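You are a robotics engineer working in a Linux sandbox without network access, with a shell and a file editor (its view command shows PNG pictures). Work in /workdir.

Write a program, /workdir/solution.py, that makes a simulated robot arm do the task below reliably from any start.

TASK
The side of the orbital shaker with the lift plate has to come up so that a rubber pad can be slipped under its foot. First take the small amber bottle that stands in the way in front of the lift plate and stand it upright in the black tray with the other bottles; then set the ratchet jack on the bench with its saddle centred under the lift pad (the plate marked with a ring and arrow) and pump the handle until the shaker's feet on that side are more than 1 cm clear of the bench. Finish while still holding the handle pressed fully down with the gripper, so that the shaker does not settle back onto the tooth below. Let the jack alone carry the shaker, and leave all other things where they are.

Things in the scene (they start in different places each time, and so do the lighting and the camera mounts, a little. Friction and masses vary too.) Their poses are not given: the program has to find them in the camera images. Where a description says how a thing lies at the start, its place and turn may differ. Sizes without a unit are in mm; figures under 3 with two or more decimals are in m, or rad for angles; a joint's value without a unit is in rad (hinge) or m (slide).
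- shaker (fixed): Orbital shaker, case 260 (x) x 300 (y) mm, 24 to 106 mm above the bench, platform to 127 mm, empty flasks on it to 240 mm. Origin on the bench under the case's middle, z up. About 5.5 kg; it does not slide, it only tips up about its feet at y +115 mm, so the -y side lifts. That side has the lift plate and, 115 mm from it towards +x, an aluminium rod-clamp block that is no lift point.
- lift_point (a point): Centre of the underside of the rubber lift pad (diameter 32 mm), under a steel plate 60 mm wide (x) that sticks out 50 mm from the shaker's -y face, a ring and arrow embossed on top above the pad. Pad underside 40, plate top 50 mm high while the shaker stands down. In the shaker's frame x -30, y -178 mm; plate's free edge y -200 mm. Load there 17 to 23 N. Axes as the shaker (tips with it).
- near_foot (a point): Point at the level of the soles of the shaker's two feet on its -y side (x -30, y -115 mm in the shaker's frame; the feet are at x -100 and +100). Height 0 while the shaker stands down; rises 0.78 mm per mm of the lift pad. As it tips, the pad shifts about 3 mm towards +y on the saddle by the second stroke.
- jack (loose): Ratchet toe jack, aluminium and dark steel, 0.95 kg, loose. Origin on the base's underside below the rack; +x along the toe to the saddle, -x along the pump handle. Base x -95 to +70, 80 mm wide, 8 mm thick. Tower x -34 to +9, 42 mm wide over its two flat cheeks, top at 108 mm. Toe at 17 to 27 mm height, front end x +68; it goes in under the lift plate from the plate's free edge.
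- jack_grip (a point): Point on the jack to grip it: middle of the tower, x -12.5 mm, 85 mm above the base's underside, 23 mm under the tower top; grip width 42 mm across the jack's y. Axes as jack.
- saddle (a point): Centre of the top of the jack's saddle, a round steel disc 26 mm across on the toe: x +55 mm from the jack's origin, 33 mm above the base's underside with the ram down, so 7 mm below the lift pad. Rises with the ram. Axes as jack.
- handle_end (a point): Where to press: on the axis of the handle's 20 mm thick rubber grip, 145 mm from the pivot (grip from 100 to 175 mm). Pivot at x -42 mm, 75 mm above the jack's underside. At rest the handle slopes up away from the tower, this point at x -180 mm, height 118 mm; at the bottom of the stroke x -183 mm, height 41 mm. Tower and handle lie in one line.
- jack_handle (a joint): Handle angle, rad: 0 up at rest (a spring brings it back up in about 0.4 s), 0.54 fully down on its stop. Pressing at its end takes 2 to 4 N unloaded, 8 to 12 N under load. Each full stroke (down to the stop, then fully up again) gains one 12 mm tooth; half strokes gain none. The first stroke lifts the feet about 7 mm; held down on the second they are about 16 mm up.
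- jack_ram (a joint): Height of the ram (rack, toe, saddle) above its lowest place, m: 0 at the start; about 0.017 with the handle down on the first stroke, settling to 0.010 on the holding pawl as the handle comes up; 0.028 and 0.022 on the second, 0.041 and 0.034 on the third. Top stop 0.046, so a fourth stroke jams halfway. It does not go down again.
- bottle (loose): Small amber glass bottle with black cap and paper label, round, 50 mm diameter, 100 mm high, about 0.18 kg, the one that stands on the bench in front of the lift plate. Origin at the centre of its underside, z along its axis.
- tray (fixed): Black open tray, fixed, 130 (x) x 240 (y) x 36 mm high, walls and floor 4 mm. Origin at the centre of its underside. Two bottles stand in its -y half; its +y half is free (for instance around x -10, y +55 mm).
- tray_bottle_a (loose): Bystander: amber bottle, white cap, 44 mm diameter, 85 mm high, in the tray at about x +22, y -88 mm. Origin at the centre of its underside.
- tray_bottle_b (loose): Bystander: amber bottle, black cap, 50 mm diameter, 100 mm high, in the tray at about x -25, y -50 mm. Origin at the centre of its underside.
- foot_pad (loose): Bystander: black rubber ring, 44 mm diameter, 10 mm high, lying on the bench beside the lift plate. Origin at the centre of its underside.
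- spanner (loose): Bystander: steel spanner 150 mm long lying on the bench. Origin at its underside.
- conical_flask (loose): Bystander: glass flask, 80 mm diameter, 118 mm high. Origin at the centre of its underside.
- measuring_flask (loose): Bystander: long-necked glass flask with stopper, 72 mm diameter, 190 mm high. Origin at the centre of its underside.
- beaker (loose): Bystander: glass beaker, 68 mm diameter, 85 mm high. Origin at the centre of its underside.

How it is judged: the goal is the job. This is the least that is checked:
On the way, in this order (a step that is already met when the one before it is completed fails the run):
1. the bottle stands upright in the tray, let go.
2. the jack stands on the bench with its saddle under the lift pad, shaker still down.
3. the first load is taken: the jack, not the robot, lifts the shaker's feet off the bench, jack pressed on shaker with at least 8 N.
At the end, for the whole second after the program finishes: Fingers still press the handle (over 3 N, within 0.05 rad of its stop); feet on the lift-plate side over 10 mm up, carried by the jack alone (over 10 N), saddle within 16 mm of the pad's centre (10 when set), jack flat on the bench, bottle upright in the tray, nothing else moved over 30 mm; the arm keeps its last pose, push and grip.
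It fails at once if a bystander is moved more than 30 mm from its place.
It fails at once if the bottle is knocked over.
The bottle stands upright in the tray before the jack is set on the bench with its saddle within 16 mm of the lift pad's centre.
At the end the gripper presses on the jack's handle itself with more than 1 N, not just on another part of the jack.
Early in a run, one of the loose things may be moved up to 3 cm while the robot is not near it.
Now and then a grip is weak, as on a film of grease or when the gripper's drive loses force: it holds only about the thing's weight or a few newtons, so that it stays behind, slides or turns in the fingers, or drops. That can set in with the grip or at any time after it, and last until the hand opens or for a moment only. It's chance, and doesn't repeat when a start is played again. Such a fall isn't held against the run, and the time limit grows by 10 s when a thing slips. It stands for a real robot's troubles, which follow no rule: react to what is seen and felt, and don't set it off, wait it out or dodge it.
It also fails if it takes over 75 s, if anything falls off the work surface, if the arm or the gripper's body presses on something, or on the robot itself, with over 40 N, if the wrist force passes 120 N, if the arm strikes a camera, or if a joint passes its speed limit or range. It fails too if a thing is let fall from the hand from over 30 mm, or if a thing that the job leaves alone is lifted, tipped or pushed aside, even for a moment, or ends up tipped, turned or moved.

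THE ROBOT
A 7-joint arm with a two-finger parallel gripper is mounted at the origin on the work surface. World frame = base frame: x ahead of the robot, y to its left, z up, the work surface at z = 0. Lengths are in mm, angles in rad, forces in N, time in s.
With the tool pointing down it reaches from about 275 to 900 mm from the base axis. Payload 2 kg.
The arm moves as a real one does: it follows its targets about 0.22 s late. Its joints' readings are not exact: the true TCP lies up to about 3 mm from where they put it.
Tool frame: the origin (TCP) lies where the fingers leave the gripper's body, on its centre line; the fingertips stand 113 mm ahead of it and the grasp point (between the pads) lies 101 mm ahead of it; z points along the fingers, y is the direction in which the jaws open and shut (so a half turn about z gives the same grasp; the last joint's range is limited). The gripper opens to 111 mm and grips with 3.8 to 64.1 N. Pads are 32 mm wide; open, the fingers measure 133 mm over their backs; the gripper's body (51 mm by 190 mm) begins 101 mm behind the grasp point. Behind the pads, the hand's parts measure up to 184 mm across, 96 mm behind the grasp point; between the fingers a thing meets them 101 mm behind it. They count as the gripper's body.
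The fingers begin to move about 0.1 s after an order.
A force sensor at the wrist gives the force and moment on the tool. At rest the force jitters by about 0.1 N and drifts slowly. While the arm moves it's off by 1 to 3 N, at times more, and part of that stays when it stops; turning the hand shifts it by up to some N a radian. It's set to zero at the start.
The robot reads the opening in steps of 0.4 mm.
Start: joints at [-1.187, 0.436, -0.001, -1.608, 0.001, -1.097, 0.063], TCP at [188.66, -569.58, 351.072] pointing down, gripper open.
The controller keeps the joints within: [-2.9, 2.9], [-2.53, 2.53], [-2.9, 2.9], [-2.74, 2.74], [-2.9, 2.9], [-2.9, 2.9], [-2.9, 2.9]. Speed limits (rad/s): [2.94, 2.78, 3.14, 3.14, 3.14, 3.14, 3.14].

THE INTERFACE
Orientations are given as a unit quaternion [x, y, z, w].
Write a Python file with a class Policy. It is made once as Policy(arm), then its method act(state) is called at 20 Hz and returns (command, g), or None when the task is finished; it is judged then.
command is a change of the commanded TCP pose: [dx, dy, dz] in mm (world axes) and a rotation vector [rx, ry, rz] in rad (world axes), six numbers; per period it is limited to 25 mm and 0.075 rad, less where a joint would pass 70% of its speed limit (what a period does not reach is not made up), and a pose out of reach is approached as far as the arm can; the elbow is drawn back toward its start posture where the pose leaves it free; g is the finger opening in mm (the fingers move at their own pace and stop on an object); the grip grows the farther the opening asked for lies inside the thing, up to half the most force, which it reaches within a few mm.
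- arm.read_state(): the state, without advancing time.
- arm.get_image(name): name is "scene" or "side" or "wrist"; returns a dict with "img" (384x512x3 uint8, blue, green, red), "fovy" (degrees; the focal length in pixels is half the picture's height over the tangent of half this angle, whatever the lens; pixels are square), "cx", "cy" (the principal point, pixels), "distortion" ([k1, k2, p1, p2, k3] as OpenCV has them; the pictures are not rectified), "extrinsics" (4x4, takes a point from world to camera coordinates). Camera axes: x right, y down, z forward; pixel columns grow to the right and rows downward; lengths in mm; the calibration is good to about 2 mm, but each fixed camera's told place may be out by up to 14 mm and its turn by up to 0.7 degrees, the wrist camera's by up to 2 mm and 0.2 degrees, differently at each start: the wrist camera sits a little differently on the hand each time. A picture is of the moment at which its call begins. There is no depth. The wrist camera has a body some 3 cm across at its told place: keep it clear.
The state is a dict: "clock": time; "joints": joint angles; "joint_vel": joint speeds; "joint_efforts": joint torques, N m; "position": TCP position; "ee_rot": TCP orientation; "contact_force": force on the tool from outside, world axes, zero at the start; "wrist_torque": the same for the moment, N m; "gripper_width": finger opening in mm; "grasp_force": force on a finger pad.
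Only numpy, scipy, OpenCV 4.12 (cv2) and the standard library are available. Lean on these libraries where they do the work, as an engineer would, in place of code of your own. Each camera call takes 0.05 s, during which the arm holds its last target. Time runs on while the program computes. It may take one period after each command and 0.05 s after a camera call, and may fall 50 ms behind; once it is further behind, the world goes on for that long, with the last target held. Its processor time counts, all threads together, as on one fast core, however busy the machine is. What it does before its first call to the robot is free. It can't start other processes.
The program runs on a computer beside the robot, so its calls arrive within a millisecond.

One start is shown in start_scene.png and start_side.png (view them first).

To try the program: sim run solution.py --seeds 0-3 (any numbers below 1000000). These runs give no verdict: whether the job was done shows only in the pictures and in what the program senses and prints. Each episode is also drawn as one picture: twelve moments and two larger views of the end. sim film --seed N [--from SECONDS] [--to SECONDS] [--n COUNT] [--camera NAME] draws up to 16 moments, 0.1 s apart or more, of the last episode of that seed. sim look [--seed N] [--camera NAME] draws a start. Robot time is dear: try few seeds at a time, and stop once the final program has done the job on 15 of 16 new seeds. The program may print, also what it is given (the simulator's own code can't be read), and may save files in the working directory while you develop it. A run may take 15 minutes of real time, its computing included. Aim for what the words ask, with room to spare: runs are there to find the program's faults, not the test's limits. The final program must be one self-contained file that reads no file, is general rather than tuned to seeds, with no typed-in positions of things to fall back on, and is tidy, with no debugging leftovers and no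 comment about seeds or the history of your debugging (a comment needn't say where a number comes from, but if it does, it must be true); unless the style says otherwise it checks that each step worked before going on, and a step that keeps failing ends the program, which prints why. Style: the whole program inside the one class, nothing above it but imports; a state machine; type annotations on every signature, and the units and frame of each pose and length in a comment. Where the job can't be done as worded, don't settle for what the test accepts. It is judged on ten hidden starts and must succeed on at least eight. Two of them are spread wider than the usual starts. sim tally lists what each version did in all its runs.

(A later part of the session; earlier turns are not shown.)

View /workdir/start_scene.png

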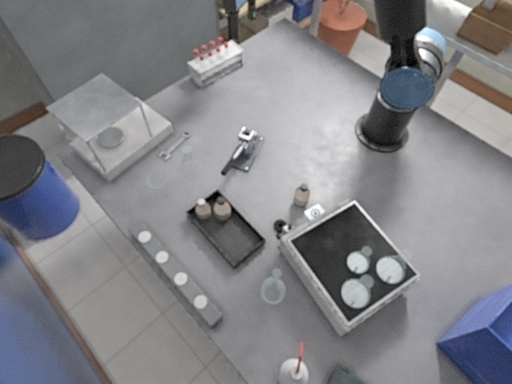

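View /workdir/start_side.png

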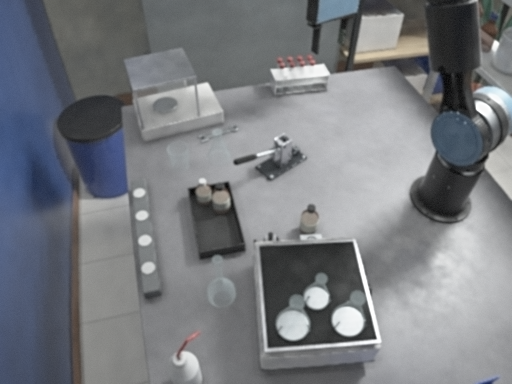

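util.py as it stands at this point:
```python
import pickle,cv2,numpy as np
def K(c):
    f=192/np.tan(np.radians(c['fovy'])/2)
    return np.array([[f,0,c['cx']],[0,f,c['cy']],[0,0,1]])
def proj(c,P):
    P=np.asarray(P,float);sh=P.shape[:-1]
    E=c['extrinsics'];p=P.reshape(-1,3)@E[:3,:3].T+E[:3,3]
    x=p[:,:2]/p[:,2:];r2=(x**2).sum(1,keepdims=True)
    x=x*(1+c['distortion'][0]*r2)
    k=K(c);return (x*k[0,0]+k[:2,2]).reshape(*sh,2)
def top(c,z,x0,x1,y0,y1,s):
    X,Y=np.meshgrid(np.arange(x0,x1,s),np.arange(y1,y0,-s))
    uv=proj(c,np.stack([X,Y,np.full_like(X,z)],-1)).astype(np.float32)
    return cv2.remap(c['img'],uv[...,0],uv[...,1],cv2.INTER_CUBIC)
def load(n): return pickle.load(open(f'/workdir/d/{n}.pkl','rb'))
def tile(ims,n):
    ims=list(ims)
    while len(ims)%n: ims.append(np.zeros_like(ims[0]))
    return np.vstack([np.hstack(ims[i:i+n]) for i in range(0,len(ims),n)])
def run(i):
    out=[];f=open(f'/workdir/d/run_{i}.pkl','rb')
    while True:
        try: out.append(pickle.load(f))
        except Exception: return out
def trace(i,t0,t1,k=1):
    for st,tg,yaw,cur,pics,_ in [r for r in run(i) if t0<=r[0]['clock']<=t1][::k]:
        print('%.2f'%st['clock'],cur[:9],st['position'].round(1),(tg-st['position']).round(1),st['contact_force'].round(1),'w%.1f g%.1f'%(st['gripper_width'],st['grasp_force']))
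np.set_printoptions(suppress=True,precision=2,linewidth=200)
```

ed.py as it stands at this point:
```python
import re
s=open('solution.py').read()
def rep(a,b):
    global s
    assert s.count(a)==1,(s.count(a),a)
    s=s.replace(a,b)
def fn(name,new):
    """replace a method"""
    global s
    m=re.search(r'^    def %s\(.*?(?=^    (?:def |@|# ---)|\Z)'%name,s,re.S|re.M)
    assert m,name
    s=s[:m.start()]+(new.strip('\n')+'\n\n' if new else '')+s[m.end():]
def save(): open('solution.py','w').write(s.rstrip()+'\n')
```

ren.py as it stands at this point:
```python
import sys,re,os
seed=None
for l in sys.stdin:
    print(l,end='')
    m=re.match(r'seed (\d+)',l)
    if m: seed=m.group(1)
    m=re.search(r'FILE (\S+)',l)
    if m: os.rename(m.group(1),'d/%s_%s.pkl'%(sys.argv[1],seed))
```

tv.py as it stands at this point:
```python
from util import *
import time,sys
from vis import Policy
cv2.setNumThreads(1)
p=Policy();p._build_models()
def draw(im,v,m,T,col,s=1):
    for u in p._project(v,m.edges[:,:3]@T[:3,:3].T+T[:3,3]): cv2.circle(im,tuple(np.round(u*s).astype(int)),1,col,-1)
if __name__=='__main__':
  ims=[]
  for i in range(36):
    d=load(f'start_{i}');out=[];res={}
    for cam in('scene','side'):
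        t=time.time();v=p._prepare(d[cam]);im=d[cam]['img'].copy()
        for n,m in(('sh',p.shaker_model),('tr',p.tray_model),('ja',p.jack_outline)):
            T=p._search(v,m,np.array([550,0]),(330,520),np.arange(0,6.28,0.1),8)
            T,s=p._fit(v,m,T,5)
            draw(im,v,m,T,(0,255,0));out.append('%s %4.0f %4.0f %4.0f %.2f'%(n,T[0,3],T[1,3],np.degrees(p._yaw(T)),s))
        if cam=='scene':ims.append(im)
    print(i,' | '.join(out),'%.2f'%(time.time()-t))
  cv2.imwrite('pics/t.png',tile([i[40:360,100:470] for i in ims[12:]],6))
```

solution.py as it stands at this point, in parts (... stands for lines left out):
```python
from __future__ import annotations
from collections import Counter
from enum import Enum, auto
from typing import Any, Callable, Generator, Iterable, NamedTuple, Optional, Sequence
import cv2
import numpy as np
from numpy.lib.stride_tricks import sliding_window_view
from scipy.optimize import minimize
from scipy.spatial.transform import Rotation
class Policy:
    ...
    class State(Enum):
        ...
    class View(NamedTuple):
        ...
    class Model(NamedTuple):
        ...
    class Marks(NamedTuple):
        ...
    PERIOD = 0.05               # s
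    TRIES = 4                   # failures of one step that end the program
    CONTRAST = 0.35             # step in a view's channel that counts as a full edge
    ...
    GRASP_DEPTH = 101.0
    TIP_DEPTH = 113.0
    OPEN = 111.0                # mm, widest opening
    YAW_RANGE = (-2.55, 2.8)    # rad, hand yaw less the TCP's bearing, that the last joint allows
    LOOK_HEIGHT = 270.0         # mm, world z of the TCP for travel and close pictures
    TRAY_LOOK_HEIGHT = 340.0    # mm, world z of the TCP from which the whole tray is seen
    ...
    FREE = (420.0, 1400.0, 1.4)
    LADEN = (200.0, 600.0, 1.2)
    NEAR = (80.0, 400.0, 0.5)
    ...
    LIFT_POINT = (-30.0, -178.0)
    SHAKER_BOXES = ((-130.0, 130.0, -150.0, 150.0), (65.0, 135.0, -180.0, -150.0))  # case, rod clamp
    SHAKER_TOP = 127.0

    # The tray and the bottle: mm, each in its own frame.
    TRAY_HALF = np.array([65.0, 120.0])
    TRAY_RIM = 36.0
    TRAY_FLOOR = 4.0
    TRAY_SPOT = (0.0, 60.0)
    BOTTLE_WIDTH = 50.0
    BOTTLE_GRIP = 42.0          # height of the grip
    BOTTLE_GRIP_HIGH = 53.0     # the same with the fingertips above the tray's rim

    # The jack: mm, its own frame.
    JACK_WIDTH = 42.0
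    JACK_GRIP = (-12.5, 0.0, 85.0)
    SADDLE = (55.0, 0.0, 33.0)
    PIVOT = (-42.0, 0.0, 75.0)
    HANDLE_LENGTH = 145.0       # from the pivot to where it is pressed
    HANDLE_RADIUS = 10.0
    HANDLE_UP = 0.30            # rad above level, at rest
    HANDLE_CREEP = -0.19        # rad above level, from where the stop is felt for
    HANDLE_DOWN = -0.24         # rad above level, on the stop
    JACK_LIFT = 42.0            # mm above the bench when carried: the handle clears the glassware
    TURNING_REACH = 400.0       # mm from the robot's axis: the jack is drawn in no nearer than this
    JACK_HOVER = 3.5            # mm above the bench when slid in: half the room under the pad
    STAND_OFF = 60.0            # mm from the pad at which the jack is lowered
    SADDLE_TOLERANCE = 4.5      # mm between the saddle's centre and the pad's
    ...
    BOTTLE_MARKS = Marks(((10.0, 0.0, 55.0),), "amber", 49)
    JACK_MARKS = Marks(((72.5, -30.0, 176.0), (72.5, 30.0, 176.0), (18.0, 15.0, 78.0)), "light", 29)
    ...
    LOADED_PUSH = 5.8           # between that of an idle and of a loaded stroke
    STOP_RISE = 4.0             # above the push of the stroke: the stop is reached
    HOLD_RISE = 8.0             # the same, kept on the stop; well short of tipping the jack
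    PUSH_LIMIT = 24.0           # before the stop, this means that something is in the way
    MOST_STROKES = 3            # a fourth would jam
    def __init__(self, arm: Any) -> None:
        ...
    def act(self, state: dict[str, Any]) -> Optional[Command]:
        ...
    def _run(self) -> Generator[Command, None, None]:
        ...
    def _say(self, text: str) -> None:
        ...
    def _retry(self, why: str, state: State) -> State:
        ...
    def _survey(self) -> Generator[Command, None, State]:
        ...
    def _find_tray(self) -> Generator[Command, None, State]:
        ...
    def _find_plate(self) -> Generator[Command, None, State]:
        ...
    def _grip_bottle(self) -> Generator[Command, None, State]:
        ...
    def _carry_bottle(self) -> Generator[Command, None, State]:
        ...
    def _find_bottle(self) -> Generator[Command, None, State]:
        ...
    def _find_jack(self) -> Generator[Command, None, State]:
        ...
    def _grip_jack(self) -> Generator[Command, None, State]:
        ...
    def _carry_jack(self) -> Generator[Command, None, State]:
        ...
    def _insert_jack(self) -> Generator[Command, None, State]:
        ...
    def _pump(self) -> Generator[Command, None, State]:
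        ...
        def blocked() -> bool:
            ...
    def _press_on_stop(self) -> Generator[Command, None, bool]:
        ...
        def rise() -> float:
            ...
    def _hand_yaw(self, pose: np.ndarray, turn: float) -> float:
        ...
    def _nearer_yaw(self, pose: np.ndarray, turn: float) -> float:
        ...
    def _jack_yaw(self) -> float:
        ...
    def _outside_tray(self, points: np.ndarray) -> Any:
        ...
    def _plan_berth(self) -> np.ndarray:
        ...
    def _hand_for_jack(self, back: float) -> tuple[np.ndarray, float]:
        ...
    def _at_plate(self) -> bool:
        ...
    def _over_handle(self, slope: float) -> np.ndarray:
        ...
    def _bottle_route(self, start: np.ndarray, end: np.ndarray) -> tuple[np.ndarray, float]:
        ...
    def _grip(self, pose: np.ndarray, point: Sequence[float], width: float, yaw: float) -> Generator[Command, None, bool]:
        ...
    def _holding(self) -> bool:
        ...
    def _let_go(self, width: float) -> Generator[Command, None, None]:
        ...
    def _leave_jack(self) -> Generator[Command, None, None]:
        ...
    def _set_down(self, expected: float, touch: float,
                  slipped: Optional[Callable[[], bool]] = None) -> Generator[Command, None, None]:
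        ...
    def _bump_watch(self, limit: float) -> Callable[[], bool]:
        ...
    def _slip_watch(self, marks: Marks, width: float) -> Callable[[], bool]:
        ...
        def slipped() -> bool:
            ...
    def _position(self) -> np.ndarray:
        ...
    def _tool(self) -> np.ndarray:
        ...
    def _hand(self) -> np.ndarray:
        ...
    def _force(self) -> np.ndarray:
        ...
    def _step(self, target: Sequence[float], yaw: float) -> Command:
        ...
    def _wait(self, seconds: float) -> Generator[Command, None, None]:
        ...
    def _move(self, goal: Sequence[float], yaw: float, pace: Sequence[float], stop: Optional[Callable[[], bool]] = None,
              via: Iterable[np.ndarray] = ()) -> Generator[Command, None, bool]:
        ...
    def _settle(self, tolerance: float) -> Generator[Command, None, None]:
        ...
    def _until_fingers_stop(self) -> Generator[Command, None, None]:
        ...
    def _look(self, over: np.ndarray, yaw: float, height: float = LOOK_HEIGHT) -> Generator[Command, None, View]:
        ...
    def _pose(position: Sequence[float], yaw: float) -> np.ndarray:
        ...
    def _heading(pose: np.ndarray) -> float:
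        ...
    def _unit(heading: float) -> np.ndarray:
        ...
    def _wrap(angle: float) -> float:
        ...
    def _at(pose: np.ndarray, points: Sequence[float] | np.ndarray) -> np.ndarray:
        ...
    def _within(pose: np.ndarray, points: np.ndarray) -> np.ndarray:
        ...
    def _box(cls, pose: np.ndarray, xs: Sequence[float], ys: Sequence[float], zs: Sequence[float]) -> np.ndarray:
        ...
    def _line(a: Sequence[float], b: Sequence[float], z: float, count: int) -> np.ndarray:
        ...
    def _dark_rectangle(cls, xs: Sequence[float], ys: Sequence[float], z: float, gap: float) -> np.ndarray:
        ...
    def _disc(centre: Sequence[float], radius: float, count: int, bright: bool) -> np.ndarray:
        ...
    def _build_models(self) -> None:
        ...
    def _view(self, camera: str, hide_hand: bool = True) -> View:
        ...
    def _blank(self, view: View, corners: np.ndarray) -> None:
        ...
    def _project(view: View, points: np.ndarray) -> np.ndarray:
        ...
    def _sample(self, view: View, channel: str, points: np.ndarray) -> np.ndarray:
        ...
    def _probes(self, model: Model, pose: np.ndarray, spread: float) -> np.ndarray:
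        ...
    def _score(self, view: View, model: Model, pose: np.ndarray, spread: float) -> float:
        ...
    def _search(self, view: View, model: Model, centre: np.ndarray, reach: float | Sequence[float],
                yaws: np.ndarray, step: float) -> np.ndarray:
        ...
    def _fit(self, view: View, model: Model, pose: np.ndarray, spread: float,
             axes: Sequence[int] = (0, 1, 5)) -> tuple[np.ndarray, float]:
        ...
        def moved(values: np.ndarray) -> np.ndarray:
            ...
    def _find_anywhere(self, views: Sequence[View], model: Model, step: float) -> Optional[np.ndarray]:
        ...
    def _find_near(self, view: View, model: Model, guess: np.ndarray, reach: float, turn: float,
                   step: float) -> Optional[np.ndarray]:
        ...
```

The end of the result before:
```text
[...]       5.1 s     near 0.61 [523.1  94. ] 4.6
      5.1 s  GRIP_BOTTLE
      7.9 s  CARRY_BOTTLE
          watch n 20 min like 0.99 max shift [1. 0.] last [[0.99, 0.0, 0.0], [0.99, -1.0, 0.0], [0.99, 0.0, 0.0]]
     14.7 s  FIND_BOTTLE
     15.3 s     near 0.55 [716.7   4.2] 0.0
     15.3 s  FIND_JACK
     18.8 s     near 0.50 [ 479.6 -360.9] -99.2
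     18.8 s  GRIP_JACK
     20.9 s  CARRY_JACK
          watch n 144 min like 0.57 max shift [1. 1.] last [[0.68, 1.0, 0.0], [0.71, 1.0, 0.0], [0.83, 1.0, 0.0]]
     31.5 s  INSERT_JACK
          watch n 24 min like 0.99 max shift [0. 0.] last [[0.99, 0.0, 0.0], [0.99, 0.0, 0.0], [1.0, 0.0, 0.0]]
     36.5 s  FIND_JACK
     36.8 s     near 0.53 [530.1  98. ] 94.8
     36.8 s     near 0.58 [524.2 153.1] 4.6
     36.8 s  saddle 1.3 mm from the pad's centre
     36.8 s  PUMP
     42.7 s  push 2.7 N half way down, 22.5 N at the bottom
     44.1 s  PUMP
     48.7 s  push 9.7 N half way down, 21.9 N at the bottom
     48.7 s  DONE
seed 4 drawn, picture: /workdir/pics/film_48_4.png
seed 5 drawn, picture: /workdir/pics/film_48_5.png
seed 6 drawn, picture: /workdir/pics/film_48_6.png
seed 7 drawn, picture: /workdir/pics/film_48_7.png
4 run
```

```bash
cd /workdir; cat > chk.py <<'E'
from util import *
import solution,sys
from scipy.optimize import minimize_scalar
from scipy.spatial.transform import Rotation as R
class A:
    def get_image(s,n): return s.d
ims=[]
for sd in map(int,sys.argv[1:]):
    r=run(sd);P=[p for x in r for p in x[4]];a=A();p=solution.Policy(a);p.sensed=r[-1][0];p._say=lambda t:0;o=[]
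    for cam in('scene','side'):
        Q=[q[1] for q in P if q[0]==cam];a.d=Q[0];v0=p._view(cam);a.d=Q[-1];v1=p._view(cam)
        T=p._find_anywhere([v0],p.shaker_model,8.);T,_=p._fit(v0,p.shaker_model,T,3)
        def tilt(h):
            M=np.eye(4);M[:3,:3]=R.from_euler('x',-np.arcsin(h/230)).as_matrix();M[:3,3]=[0,115,0]-M[:3,:3]@[0,115,0];return T@M
        hs=np.arange(-5,35,.25)
        o.append('%.1f'%hs[np.argmax([p._score(v1,p.shaker_model,tilt(h),3) for h in hs])])
        if cam=='side':
            g0,g1=[cv2.cvtColor(q['img'],6) for q in (Q[0],Q[-1])]
            im=cv2.merge([g1,g1,g0])[70:330,110:400];im=cv2.resize(cv2.convertScaleAbs(im,alpha=1.6,beta=-70),None,fx=1.7,fy=1.7,interpolation=2);cv2.putText(im,str(sd),(5,20),0,.7,(0,255,255),2);ims.append(im)
    low=[(round(x[0]['clock'],1),x[3],round(x[0]['grasp_force'],1)) for x,y in zip(r[1:],r) if x[3][:3] in('CAR','INS') and x[0]['grasp_force']<29 and y[0]['grasp_force']>=29 and x[0]['gripper_width']<=y[0]['gripper_width']+.5]
    print(sd,r[-1][3],'t %.1f'%r[-1][0]['clock'],'feet mm',o,'F',r[-1][0]['contact_force'].round(1),'z %.1f'%r[-1][0]['position'][2],'grip dips',low)
cv2.imwrite('pics/t.png',tile(ims,4))
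E
python3 chk.py 1 2 3 4 5 6 7
```

View /workdir/pics/t.png

View /workdir/pics/film_48_5.png

```text
1 DONE t 43.2 feet mm ['16.0', '14.2'] F [-3.3  8.1 22.4] z 161.9 grip dips []
2 DONE t 51.6 feet mm ['15.5', '15.0'] F [-1.5  6.8 22.3] z 161.9 grip dips []
3 DONE t 60.0 feet mm ['16.8', '13.0'] F [-2.2  8.1 23.4] z 161.5 grip dips []
4 DONE t 42.8 feet mm ['17.0', '15.2'] F [-1.   4.8 22.4] z 161.6 grip dips []
5 DONE t 45.2 feet mm ['16.0', '13.5'] F [-0.5  5.9 23.1] z 161.3 grip dips []
6 DONE t 45.1 feet mm ['16.0', '15.0'] F [-3.1  4.5 23. ] z 161.7 grip dips []
7 DONE t 48.7 feet mm ['16.8', '16.2'] F [-2.2  3.6 22. ] z 161.6 grip dips []
```

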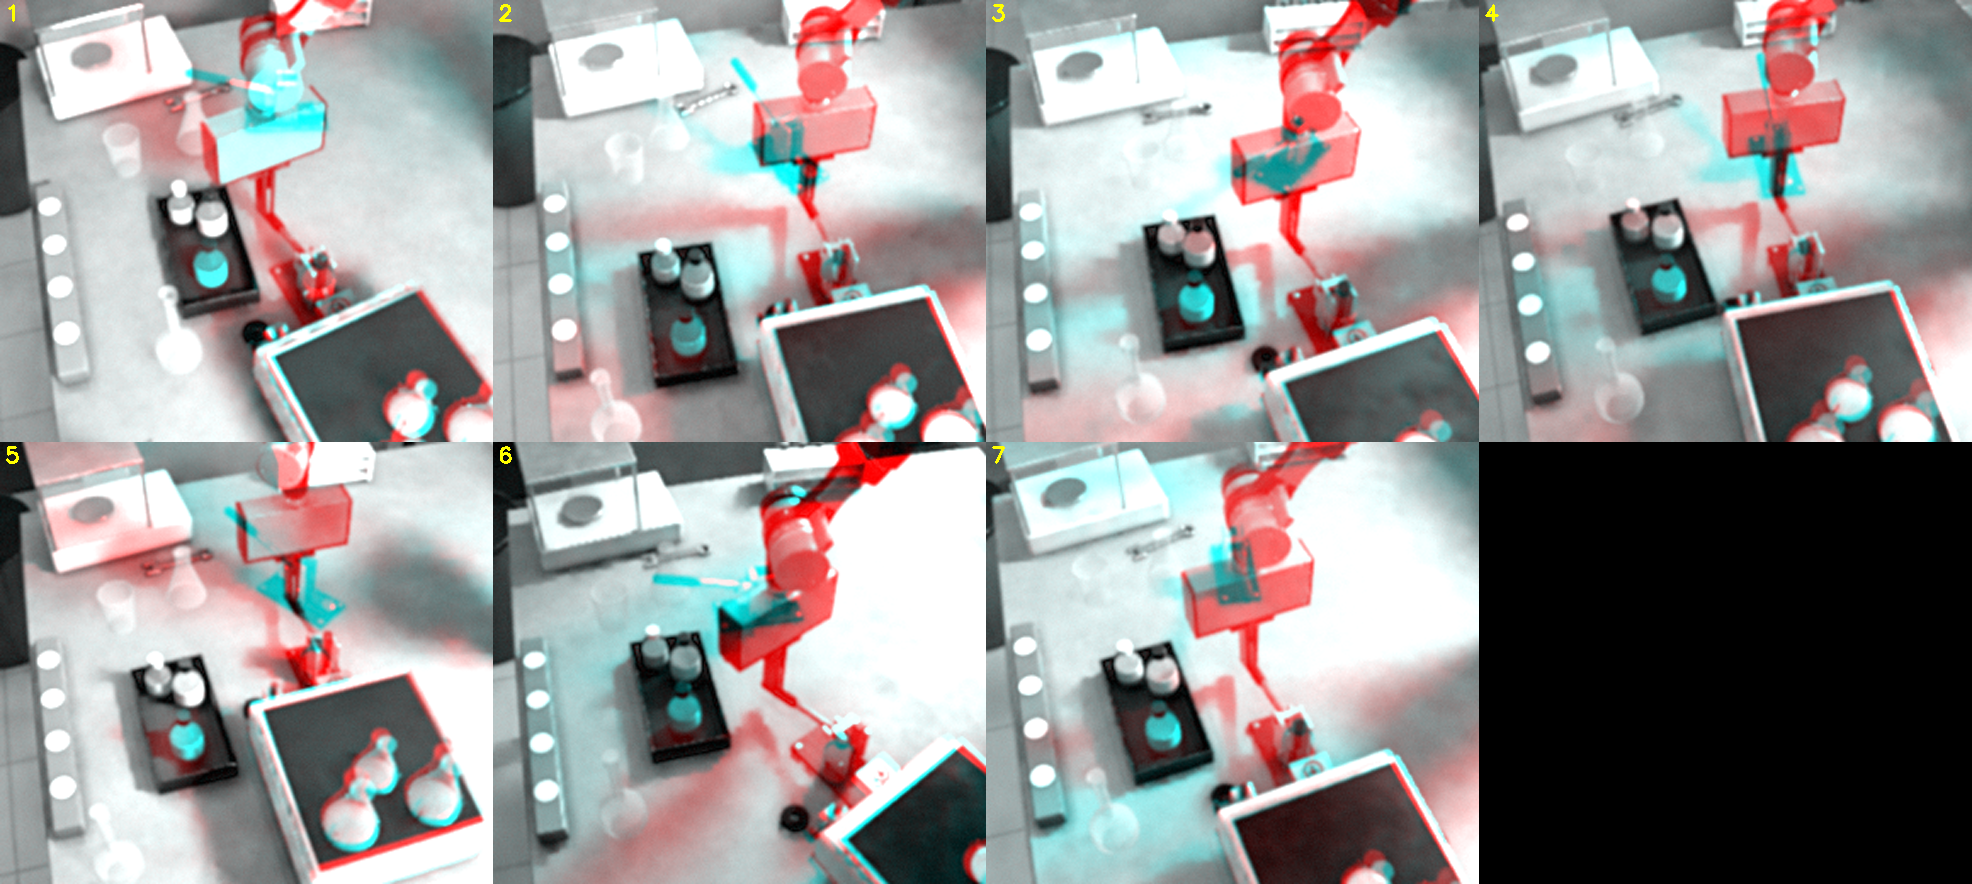

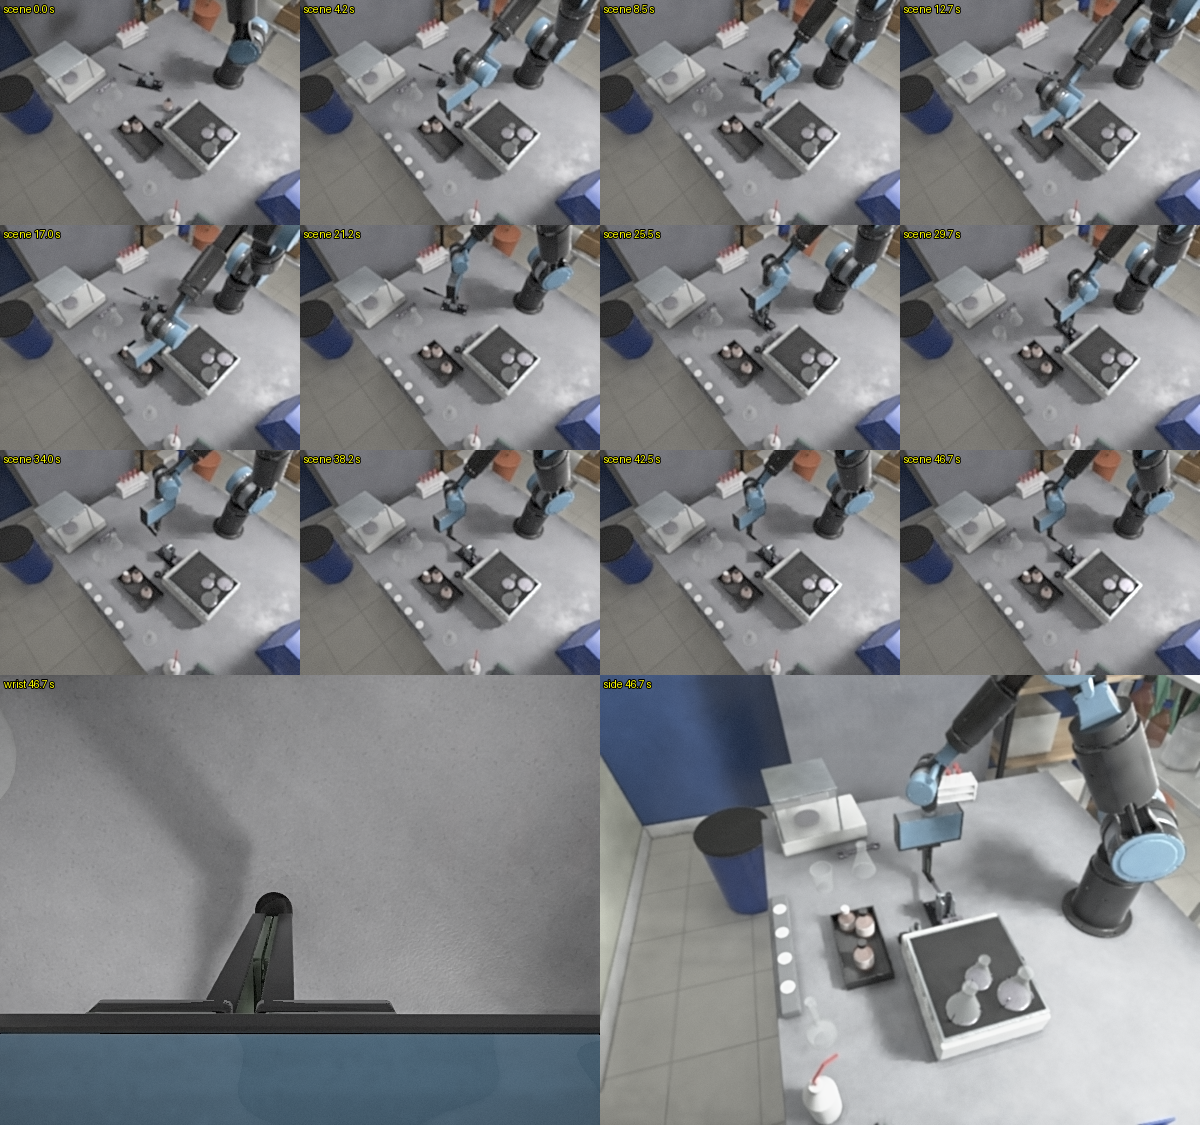

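```bash
cd /workdir; cat > e4.py <<'E'
from ed import *
rep("TRAY_SPOT = (0.0, 60.0)","TRAY_SPOT = (-6.0, 56.0)")
rep("BOTTLE_GRIP = 42.0 ","BOTTLE_GRIP = 45.0 ")
save()
E
python3 e4.py
cat > weak.py <<'E'

_B2=Policy
class Policy(_B2):
    _t0=None;_over=False
    def act(s,st):
        r=super().act(st)
        if r is None: return r
        if s._t0 is None and s._cur=='@STATE': s._t0=st['clock']
        if s._t0 is not None and not s._over and st['clock']>s._t0+@DT:
            if r[1]>0: s._over=True
            else: return r[0],@G
        return r
E
cat > gw.sh <<'E'
cd /workdir; cat solution.py hook.py weak.py | sed "s/@STATE/$2/;s/@DT/$3/;s/@G/$4/" > devweak.py; sim run devweak.py --seeds $1 | python3 ren.py run | grep -v -e FILE -e any
E
bash gw.sh 12 CARRY_JACK 4.5 41.6; bash gw.sh 9 CARRY_BOTTLE 2.2 49.6
```

```text
seed 12: ran (50.44 s, 0.39 s of it while the program computed)
  peaks (forces smoothed over 0.04 s; joint_speed as a share of its limit): {'wrist_N': 25.27, 'joint_speed': 0.5}
  printed:
      0.0 s  SURVEY
      0.1 s  FIND_TRAY
      3.2 s     near 0.69 [ 679.9 -142. ] 178.0
      3.2 s  FIND_PLATE
      4.7 s     near 0.92 [466.9 115.1] -12.0
      4.7 s     near 0.75 [447.  43.] -12.0
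      4.7 s  GRIP_BOTTLE
      7.5 s  CARRY_BOTTLE
          watch n 23 min like 0.98 max shift [1. 1.] last [[0.98, 0.0, 1.0], [0.98, 0.0, 1.0], [0.98, 0.0, 1.0]]
     14.9 s  FIND_BOTTLE
     15.5 s     near 0.63 [675.3 -84. ] 0.0
     15.5 s  FIND_JACK
     18.9 s     near 0.68 [ 452.  -415.1] -105.3
     18.9 s  GRIP_JACK
     21.1 s  CARRY_JACK
          watch n 147 min like 0.71 max shift [1. 1.] last [[0.87, 0.0, 0.0], [0.83, 1.0, 0.0], [0.75, 1.0, 0.0]]
     31.9 s  INSERT_JACK
          watch n 24 min like 1.0 max shift [0. 0.] last [[1.0, 0.0, 0.0], [1.0, 0.0, 0.0], [1.0, 0.0, 0.0]]
     36.9 s  FIND_JACK
     37.2 s     near 0.52 [456.2  60.1] 78.2
     37.2 s     near 0.60 [467. 115.] -12.0
     37.2 s  saddle 1.2 mm from the pad's centre
     37.2 s  PUMP
     43.0 s  push 3.6 N half way down, 24.5 N at the bottom
     44.4 s  PUMP
     49.0 s  push 10.3 N half way down, 24.4 N at the bottom
     49.0 s  DONE
seed 12 drawn, picture: /workdir/pics/film_49_12.png
1 run
seed 9: ran (44.35 s, 0.45 s of it while the program computed)
  peaks (forces smoothed over 0.04 s; joint_speed as a share of its limit): {'wrist_N': 24.28, 'joint_speed': 0.47}
  printed:
      0.0 s  SURVEY
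      0.1 s  FIND_TRAY
      3.4 s     near 0.59 [647.1 -81.2] 0.6
      3.4 s  FIND_PLATE
      4.8 s     near 0.84 [477.4  89. ] 7.3
      4.8 s     near 0.58 [491.1  32.1] 7.3
      4.8 s  GRIP_BOTTLE
      7.5 s  CARRY_BOTTLE
     12.9 s  trying again: the bottle slipped
          watch n 14 min like 0.61 max shift [ 1. 12.] last [[0.97, 0.0, 1.0], [0.96, 0.0, 1.0], [0.61, 1.0, 12.0]]
     12.9 s  FIND_BOTTLE
     13.5 s     near 0.52 [649.1 -21. ] 0.0
     13.5 s  FIND_JACK
     15.3 s     near 0.73 [ 405.  -359.6] 139.8
     15.3 s  GRIP_JACK
     17.6 s  CARRY_JACK
          watch n 102 min like 0.66 max shift [1. 1.] last [[0.81, 0.0, -1.0], [0.95, 0.0, -1.0], [0.73, -1.0, 0.0]]
     25.4 s  INSERT_JACK
          watch n 24 min like 0.98 max shift [0. 0.] last [[0.98, 0.0, 0.0], [0.99, 0.0, 0.0], [0.99, 0.0, 0.0]]
     30.6 s  FIND_JACK
     31.0 s     near 0.45 [484.9  33.9] 97.3
     31.0 s     near 0.57 [477.3  88.6] 7.3
     31.0 s  saddle 0.6 mm from the pad's centre
     31.0 s  PUMP
     37.0 s  push 4.2 N half way down, 23.5 N at the bottom
     38.4 s  PUMP
     42.9 s  push 10.1 N half way down, 23.4 N at the bottom
     42.9 s  DONE
seed 9 drawn, picture: /workdir/pics/film_50_9.png
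1 run
```

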